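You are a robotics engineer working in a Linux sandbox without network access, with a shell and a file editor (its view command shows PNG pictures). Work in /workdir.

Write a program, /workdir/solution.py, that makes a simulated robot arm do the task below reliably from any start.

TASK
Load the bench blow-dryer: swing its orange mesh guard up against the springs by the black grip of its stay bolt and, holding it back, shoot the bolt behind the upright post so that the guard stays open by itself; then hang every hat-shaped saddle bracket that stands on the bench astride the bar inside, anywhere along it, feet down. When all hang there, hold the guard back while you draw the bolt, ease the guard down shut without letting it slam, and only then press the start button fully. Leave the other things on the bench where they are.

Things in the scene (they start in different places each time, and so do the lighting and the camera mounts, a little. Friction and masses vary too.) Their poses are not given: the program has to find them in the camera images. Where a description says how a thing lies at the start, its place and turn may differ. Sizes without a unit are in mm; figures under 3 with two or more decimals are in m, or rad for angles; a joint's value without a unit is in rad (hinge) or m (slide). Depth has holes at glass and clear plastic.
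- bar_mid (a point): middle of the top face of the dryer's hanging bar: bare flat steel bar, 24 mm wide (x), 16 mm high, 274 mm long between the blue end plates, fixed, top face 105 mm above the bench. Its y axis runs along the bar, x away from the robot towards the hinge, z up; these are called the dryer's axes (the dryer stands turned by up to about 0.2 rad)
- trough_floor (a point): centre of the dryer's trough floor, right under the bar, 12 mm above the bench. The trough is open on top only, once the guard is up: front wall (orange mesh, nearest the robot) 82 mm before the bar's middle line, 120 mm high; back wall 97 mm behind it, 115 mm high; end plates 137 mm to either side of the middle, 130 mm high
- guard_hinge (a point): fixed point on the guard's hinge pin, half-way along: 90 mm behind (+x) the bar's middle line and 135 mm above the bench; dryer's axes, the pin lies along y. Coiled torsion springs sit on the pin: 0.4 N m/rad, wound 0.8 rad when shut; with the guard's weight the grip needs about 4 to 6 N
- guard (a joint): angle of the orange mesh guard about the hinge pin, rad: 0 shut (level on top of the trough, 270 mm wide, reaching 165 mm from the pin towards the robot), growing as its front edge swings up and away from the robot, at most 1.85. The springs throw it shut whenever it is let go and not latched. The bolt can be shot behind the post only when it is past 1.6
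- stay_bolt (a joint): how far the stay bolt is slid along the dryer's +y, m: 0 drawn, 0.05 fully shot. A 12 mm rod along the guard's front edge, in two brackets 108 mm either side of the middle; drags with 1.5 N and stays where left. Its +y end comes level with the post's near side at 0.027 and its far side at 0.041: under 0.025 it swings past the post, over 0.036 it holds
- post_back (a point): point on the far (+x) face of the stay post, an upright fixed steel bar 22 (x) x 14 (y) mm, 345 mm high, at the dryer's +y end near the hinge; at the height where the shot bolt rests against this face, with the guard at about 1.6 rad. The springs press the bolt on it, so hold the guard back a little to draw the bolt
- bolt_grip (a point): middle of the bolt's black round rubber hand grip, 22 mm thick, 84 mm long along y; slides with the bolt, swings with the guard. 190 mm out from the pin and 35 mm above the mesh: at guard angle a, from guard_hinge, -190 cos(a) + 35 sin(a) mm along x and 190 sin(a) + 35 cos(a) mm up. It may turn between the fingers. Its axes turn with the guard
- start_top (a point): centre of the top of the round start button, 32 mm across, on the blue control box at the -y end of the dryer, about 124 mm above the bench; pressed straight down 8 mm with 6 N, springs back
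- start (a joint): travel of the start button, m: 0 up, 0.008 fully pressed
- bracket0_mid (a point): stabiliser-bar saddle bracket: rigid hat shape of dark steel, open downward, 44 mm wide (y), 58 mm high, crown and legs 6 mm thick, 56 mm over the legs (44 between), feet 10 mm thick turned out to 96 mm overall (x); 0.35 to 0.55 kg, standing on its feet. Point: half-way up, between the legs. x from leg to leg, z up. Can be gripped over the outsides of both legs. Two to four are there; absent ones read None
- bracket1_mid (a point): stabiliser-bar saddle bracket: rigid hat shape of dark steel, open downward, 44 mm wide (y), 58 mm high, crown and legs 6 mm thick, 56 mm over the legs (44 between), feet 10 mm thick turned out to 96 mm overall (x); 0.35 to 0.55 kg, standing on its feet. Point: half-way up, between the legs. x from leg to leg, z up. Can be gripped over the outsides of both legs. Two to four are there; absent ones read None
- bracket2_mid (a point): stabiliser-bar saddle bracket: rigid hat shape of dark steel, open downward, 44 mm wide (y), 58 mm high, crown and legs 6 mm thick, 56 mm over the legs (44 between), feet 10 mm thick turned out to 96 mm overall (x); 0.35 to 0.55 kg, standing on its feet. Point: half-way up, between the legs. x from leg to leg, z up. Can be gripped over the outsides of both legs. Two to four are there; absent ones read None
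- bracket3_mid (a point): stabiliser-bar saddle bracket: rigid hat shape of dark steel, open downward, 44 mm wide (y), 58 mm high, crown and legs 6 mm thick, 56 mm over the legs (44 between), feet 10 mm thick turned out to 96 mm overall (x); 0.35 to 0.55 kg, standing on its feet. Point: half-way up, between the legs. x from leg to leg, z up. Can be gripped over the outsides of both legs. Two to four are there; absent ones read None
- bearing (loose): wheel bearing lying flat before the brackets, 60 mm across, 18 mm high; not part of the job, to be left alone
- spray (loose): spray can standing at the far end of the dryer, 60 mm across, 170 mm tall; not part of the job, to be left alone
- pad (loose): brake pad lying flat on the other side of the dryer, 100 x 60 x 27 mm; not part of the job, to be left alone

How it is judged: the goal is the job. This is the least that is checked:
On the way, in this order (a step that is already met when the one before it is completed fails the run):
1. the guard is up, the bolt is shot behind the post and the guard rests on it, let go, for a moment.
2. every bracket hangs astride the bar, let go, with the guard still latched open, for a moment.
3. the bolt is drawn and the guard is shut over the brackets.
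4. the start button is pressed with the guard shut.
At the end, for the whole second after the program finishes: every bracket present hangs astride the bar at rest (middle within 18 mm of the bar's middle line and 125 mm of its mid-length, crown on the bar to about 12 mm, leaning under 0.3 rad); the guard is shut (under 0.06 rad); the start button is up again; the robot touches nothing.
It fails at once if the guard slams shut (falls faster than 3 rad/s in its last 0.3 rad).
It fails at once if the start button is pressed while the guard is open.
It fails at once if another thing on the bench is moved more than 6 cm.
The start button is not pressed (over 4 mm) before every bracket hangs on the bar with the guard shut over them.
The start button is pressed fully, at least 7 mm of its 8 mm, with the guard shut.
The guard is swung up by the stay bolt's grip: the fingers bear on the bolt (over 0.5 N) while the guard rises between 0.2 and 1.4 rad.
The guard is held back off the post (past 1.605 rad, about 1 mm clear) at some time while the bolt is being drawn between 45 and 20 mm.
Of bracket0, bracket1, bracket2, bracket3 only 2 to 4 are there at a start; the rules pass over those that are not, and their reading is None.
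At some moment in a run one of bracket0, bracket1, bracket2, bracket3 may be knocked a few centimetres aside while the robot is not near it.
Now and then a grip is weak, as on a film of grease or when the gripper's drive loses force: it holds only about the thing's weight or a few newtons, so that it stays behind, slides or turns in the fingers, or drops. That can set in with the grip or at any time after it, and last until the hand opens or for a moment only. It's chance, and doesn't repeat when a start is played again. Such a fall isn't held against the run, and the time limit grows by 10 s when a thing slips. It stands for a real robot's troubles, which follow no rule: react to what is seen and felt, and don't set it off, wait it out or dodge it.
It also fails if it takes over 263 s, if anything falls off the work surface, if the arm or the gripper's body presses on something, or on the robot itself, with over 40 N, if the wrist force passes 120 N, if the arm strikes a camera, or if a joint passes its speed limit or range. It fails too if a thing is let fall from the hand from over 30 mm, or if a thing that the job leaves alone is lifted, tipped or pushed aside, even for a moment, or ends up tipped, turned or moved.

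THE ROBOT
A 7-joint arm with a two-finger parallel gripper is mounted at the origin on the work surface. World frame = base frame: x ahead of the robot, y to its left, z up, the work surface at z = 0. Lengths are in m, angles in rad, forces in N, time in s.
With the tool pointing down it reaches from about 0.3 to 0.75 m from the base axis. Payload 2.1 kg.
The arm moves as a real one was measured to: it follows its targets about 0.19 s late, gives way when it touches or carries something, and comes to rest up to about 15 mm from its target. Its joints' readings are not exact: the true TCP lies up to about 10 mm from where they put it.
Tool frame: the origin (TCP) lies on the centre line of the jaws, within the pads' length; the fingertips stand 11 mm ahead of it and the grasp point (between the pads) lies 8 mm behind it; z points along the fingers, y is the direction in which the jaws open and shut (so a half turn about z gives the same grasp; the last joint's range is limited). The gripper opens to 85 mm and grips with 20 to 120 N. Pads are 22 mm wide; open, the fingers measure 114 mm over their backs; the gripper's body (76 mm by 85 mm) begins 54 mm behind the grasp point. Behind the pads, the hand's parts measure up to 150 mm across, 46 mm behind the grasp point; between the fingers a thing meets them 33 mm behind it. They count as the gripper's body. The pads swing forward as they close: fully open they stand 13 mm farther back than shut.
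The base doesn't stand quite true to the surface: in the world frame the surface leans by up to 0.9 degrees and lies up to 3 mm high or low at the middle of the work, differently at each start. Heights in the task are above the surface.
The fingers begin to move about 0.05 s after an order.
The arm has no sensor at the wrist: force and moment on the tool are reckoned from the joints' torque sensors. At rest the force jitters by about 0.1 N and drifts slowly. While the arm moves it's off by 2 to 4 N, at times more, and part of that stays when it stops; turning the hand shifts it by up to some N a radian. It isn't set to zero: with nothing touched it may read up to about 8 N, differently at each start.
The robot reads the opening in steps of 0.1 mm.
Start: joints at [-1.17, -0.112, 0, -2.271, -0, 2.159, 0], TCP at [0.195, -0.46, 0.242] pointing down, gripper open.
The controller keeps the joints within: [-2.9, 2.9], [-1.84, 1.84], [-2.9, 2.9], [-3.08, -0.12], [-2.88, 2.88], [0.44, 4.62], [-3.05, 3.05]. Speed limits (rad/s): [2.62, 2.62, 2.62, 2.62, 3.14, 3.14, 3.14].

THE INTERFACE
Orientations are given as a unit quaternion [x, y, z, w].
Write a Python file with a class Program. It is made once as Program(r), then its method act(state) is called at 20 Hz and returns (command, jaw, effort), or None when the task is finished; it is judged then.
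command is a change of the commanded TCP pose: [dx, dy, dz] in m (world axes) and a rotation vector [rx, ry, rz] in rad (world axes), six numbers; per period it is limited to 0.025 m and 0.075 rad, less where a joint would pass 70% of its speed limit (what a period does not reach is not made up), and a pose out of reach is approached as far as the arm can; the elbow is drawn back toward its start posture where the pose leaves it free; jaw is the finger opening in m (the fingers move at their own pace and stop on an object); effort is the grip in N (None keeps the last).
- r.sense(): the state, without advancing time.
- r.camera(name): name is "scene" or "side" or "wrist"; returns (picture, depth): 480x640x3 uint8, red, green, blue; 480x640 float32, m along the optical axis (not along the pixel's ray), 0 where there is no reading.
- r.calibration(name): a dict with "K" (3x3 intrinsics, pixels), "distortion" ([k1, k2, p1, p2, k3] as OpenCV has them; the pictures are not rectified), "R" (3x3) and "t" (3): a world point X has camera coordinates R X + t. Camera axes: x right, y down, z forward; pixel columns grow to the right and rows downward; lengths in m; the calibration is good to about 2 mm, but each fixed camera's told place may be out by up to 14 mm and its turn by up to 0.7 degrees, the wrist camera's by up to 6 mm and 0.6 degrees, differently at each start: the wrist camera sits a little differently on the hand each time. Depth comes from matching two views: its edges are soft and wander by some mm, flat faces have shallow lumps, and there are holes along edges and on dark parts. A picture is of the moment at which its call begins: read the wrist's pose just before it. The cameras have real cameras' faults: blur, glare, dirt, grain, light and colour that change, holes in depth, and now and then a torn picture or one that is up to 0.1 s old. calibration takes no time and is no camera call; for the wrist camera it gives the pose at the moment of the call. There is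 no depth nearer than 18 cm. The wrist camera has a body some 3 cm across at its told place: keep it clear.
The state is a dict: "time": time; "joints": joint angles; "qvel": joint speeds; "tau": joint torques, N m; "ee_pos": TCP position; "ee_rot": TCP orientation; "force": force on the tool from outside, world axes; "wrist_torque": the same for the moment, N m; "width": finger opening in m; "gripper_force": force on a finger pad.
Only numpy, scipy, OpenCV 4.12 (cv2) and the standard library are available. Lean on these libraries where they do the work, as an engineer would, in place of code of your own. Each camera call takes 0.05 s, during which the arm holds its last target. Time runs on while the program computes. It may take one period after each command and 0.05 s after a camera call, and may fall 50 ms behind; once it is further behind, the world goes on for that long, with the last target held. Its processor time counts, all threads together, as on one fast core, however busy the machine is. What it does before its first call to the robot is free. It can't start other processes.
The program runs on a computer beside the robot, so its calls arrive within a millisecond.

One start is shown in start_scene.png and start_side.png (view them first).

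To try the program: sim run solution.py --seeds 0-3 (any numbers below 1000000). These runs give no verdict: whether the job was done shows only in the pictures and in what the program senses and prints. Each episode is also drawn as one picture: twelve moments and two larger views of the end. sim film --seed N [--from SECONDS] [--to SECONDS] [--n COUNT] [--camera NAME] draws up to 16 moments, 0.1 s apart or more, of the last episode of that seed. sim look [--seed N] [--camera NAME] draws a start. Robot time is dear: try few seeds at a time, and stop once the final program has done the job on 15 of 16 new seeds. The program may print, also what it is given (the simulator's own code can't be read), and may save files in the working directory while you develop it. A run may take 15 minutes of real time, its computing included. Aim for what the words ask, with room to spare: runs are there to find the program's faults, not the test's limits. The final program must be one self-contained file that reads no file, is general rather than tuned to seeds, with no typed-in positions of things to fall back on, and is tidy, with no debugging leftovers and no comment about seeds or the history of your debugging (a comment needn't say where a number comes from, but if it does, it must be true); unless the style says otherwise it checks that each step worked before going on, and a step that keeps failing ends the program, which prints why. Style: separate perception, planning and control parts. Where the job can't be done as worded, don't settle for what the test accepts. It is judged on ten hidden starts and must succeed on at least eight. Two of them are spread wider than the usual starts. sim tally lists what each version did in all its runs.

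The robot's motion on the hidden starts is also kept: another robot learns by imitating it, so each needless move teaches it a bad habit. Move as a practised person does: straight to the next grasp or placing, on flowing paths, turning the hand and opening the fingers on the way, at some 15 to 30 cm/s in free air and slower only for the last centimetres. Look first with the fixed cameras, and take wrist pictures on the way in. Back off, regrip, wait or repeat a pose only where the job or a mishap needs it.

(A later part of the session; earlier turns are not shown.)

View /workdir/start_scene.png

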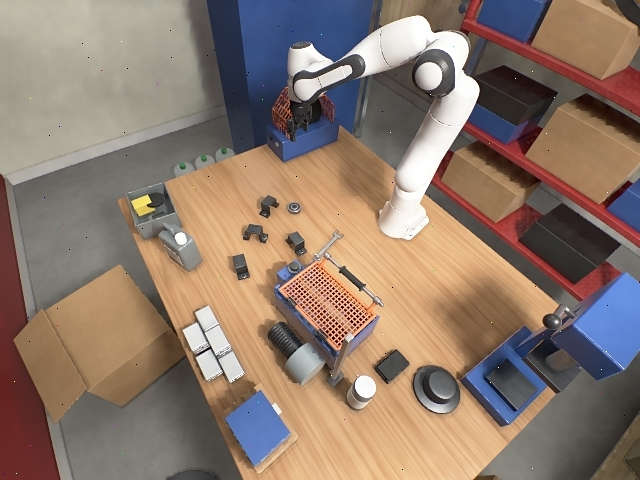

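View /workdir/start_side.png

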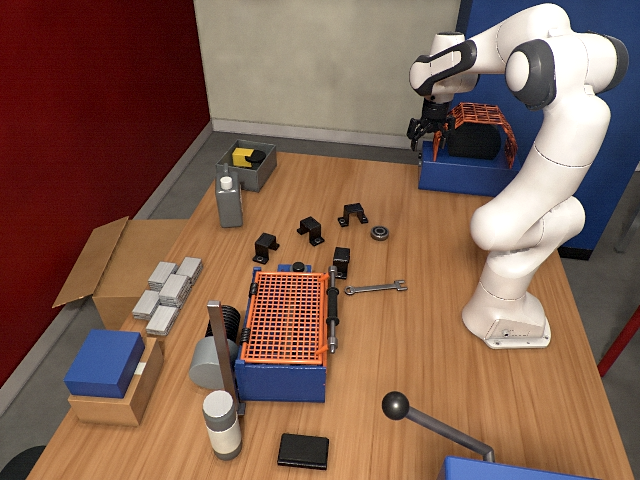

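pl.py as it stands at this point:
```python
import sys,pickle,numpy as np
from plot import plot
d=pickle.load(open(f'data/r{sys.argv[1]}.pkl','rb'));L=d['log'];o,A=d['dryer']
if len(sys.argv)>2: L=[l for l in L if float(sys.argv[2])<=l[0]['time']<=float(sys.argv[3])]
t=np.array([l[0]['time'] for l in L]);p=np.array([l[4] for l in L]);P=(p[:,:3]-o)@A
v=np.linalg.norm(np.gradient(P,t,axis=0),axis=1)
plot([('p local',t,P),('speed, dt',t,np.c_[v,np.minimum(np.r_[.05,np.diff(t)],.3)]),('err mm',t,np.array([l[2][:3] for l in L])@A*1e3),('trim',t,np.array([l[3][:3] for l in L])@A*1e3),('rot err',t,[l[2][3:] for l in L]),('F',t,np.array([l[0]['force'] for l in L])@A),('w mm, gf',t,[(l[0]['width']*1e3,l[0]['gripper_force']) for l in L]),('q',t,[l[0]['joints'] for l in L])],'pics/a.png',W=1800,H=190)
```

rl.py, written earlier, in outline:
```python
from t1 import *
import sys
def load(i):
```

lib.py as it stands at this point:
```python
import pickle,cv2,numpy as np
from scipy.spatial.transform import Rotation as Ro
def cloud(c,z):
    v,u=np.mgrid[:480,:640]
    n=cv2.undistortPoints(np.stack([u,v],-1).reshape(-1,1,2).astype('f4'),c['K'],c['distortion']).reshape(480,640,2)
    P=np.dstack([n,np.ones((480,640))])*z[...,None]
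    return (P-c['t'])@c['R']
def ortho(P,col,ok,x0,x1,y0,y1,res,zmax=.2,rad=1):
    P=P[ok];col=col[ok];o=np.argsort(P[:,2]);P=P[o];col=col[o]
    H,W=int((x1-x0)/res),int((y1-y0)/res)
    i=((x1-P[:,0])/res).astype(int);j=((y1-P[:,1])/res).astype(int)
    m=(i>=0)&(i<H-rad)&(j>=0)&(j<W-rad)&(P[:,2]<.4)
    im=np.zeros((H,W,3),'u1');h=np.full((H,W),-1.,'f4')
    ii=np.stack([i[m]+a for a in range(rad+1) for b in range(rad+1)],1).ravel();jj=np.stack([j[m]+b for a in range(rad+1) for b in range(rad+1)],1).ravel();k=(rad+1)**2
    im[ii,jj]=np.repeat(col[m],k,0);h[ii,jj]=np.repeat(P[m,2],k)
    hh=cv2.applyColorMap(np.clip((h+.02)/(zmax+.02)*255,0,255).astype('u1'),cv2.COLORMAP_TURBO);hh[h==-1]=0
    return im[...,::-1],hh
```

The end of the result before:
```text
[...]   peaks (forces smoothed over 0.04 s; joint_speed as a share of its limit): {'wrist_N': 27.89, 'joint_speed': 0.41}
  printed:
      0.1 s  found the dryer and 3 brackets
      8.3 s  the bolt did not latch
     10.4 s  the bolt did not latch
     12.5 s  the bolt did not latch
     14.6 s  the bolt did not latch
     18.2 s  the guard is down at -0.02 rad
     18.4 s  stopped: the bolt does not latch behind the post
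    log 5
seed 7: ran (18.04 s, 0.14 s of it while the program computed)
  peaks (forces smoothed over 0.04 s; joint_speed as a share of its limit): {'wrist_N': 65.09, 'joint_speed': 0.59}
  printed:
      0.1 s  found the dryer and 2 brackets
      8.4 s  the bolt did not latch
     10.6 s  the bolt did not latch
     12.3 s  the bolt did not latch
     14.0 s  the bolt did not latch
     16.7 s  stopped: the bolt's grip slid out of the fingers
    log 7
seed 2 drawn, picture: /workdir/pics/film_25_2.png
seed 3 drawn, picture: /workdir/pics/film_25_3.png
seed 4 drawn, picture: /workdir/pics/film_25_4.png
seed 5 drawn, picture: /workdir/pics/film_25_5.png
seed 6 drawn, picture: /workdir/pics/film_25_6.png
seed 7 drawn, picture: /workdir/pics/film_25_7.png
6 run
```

```bash
cd /workdir; python3 pl.py 7 4 17; cp pics/a.png pics/c.png; python3 pl.py 9 4 23; sim film --seed 7 --from 7 --to 16.7 --n 12 --camera wrist;  sim film --seed 4 --from 15.5 --to 18 --n 6 --camera side
```

View /workdir/pics/c.png

View /workdir/pics/a.png

```text
picture: /workdir/pics/part_4_7.png
picture: /workdir/pics/part_5_4.png
```

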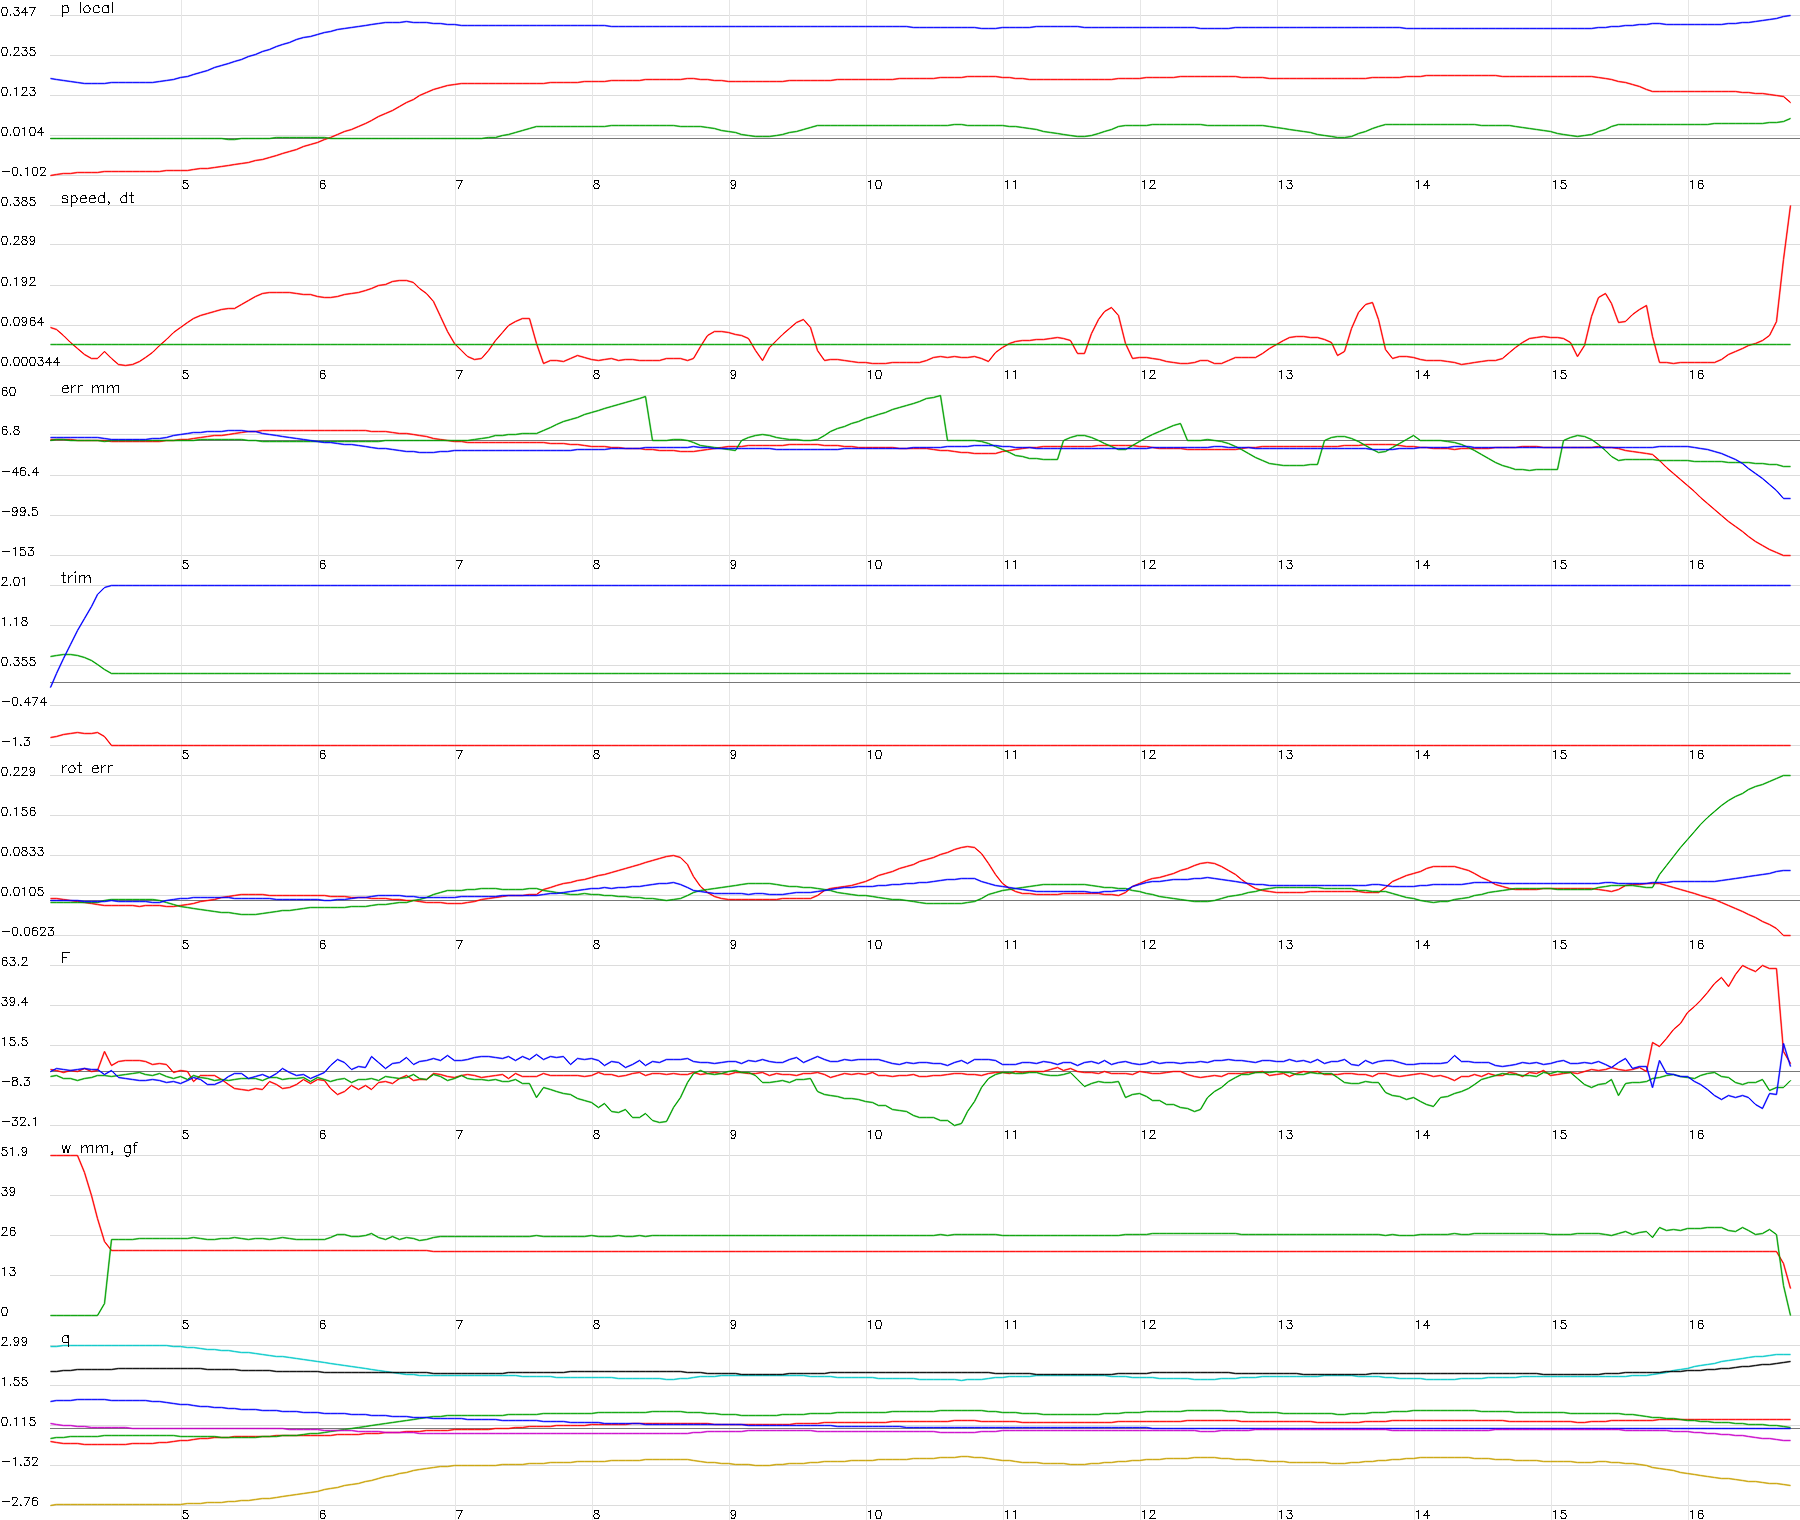

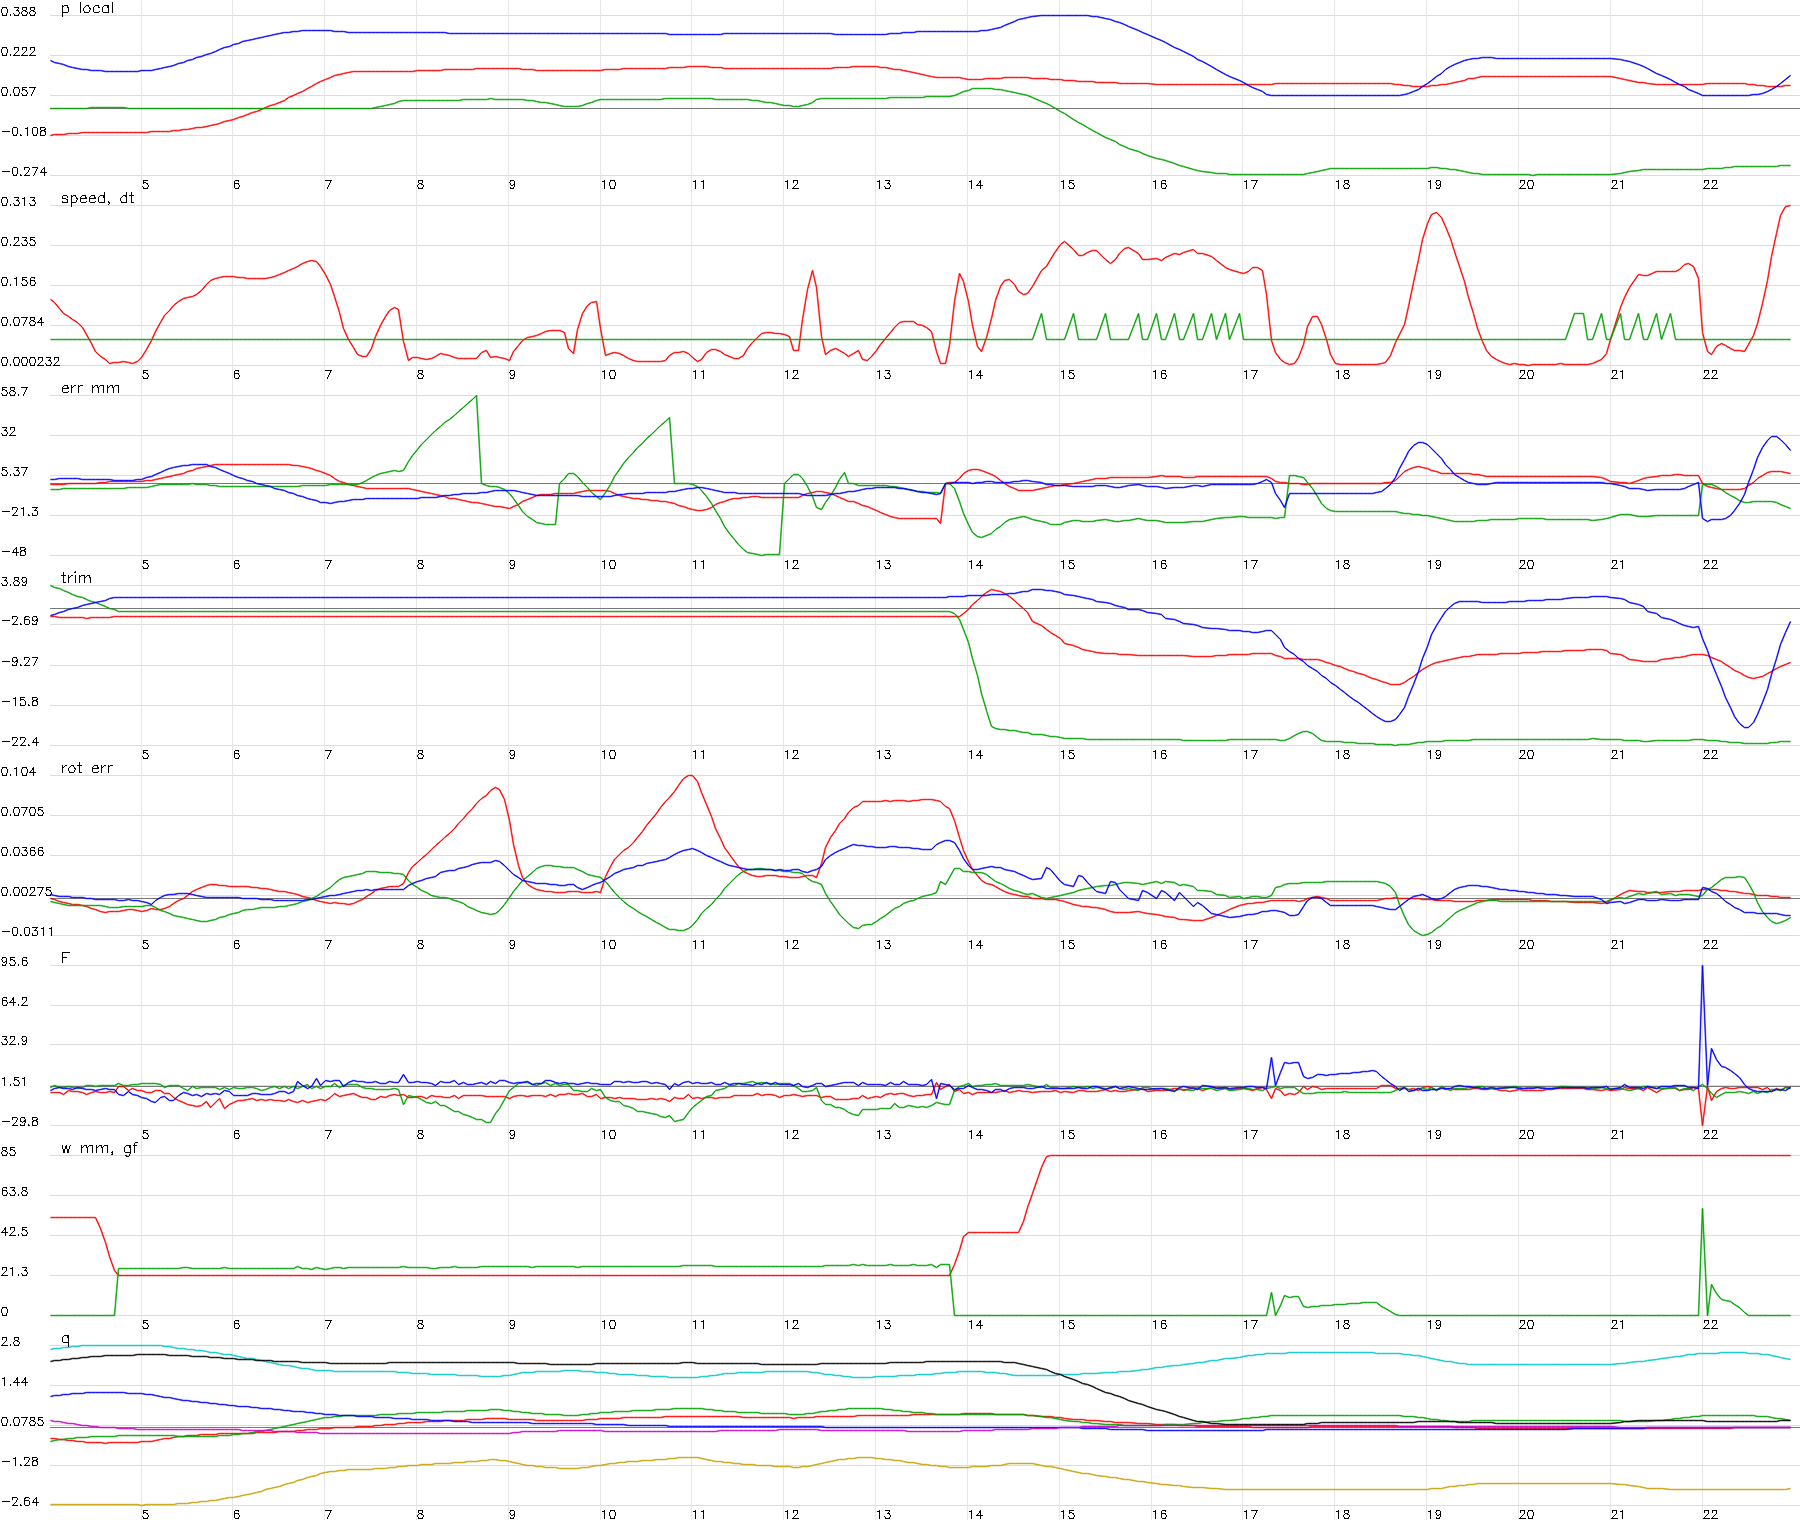

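```bash
cd /workdir; cat sol.py > probe5.py; cat >> probe5.py <<'E'

class Program:
    def __init__(s,r): s.r=r;s.g=s.run()
    def run(s):
        p=lambda:s.r.sense()['ee_pos']
        for i in range(50): yield np.r_[.44/50,.6/50,.15/50,0,0,-.4/50]
        for i in range(12): yield np.zeros(6)
        for ax,st in((1,-.0245),(1,-.012),(0,-.0245),(2,.0245)):
            a=p();n=round(.0735/abs(st))
            for i in range(n): yield np.eye(6)[ax]*st
            for i in range(12): yield np.zeros(6)
            b=p()
            for i in range(12): yield -np.eye(6)[ax]*st*n/12
            for i in range(12): yield np.zeros(6)
            print(ax,st,a.round(3),((b-a)*1e3).round(),((p()-a)*1e3).round())
    def act(s,st):
        c=next(s.g,None);return None if c is None else (c,.085,40)
E
sim run probe5.py --seeds 1; python3 - <<'E'
from rl import *
ims=[]
for i in (2,3,4,5,6,7,8,9):
    d,D,V=load(i);v=[v for v in V if v.n=='wrist' and v.t<4 and dryer_from_bolt(v,D) is not None][-2];F=dryer_from_bolt(v,D)
    L=F.local(v.points);col=v.colours(slice(None)).astype('u1')
    from lib import ortho
    a,b=ortho(L,col,L[:,2]>.11,-.13,-.04,-.2,.2,.0005,rad=3);a=a.copy()
    for y in(-.135,-.108,-.044,.044,.108,.135):cv2.line(a,(int((.2-y)/.0005),0),(int((.2-y)/.0005),200),(0,255,0))
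    ims.append(a)
cv2.imwrite('pics/a.png',np.hstack([np.vstack(ims[:4]),np.vstack(ims[4:])]))
E
```

View /workdir/pics/a.png

```text
seed 1: ran (12.35 s)
  peaks (forces smoothed over 0.04 s; joint_speed as a share of its limit): {'wrist_N': 3.51, 'joint_speed': 0.44}
  printed:
    1 -0.0245 [0.638 0.137 0.388] [  9. -73.   3.] [-1. -3.  3.]
    1 -0.012 [0.636 0.135 0.391] [  9. -69.   0.] [-1.  0.  0.]
    0 -0.0245 [0.636 0.135 0.391] [-55.   2.   5.] [17.  3. -0.]
    2 0.0245 [0.652 0.138 0.39 ] [-1. -0. 60.] [  3.  -0. -13.]
seed 1 drawn, picture: /workdir/pics/film_26_1.png
1 run
```

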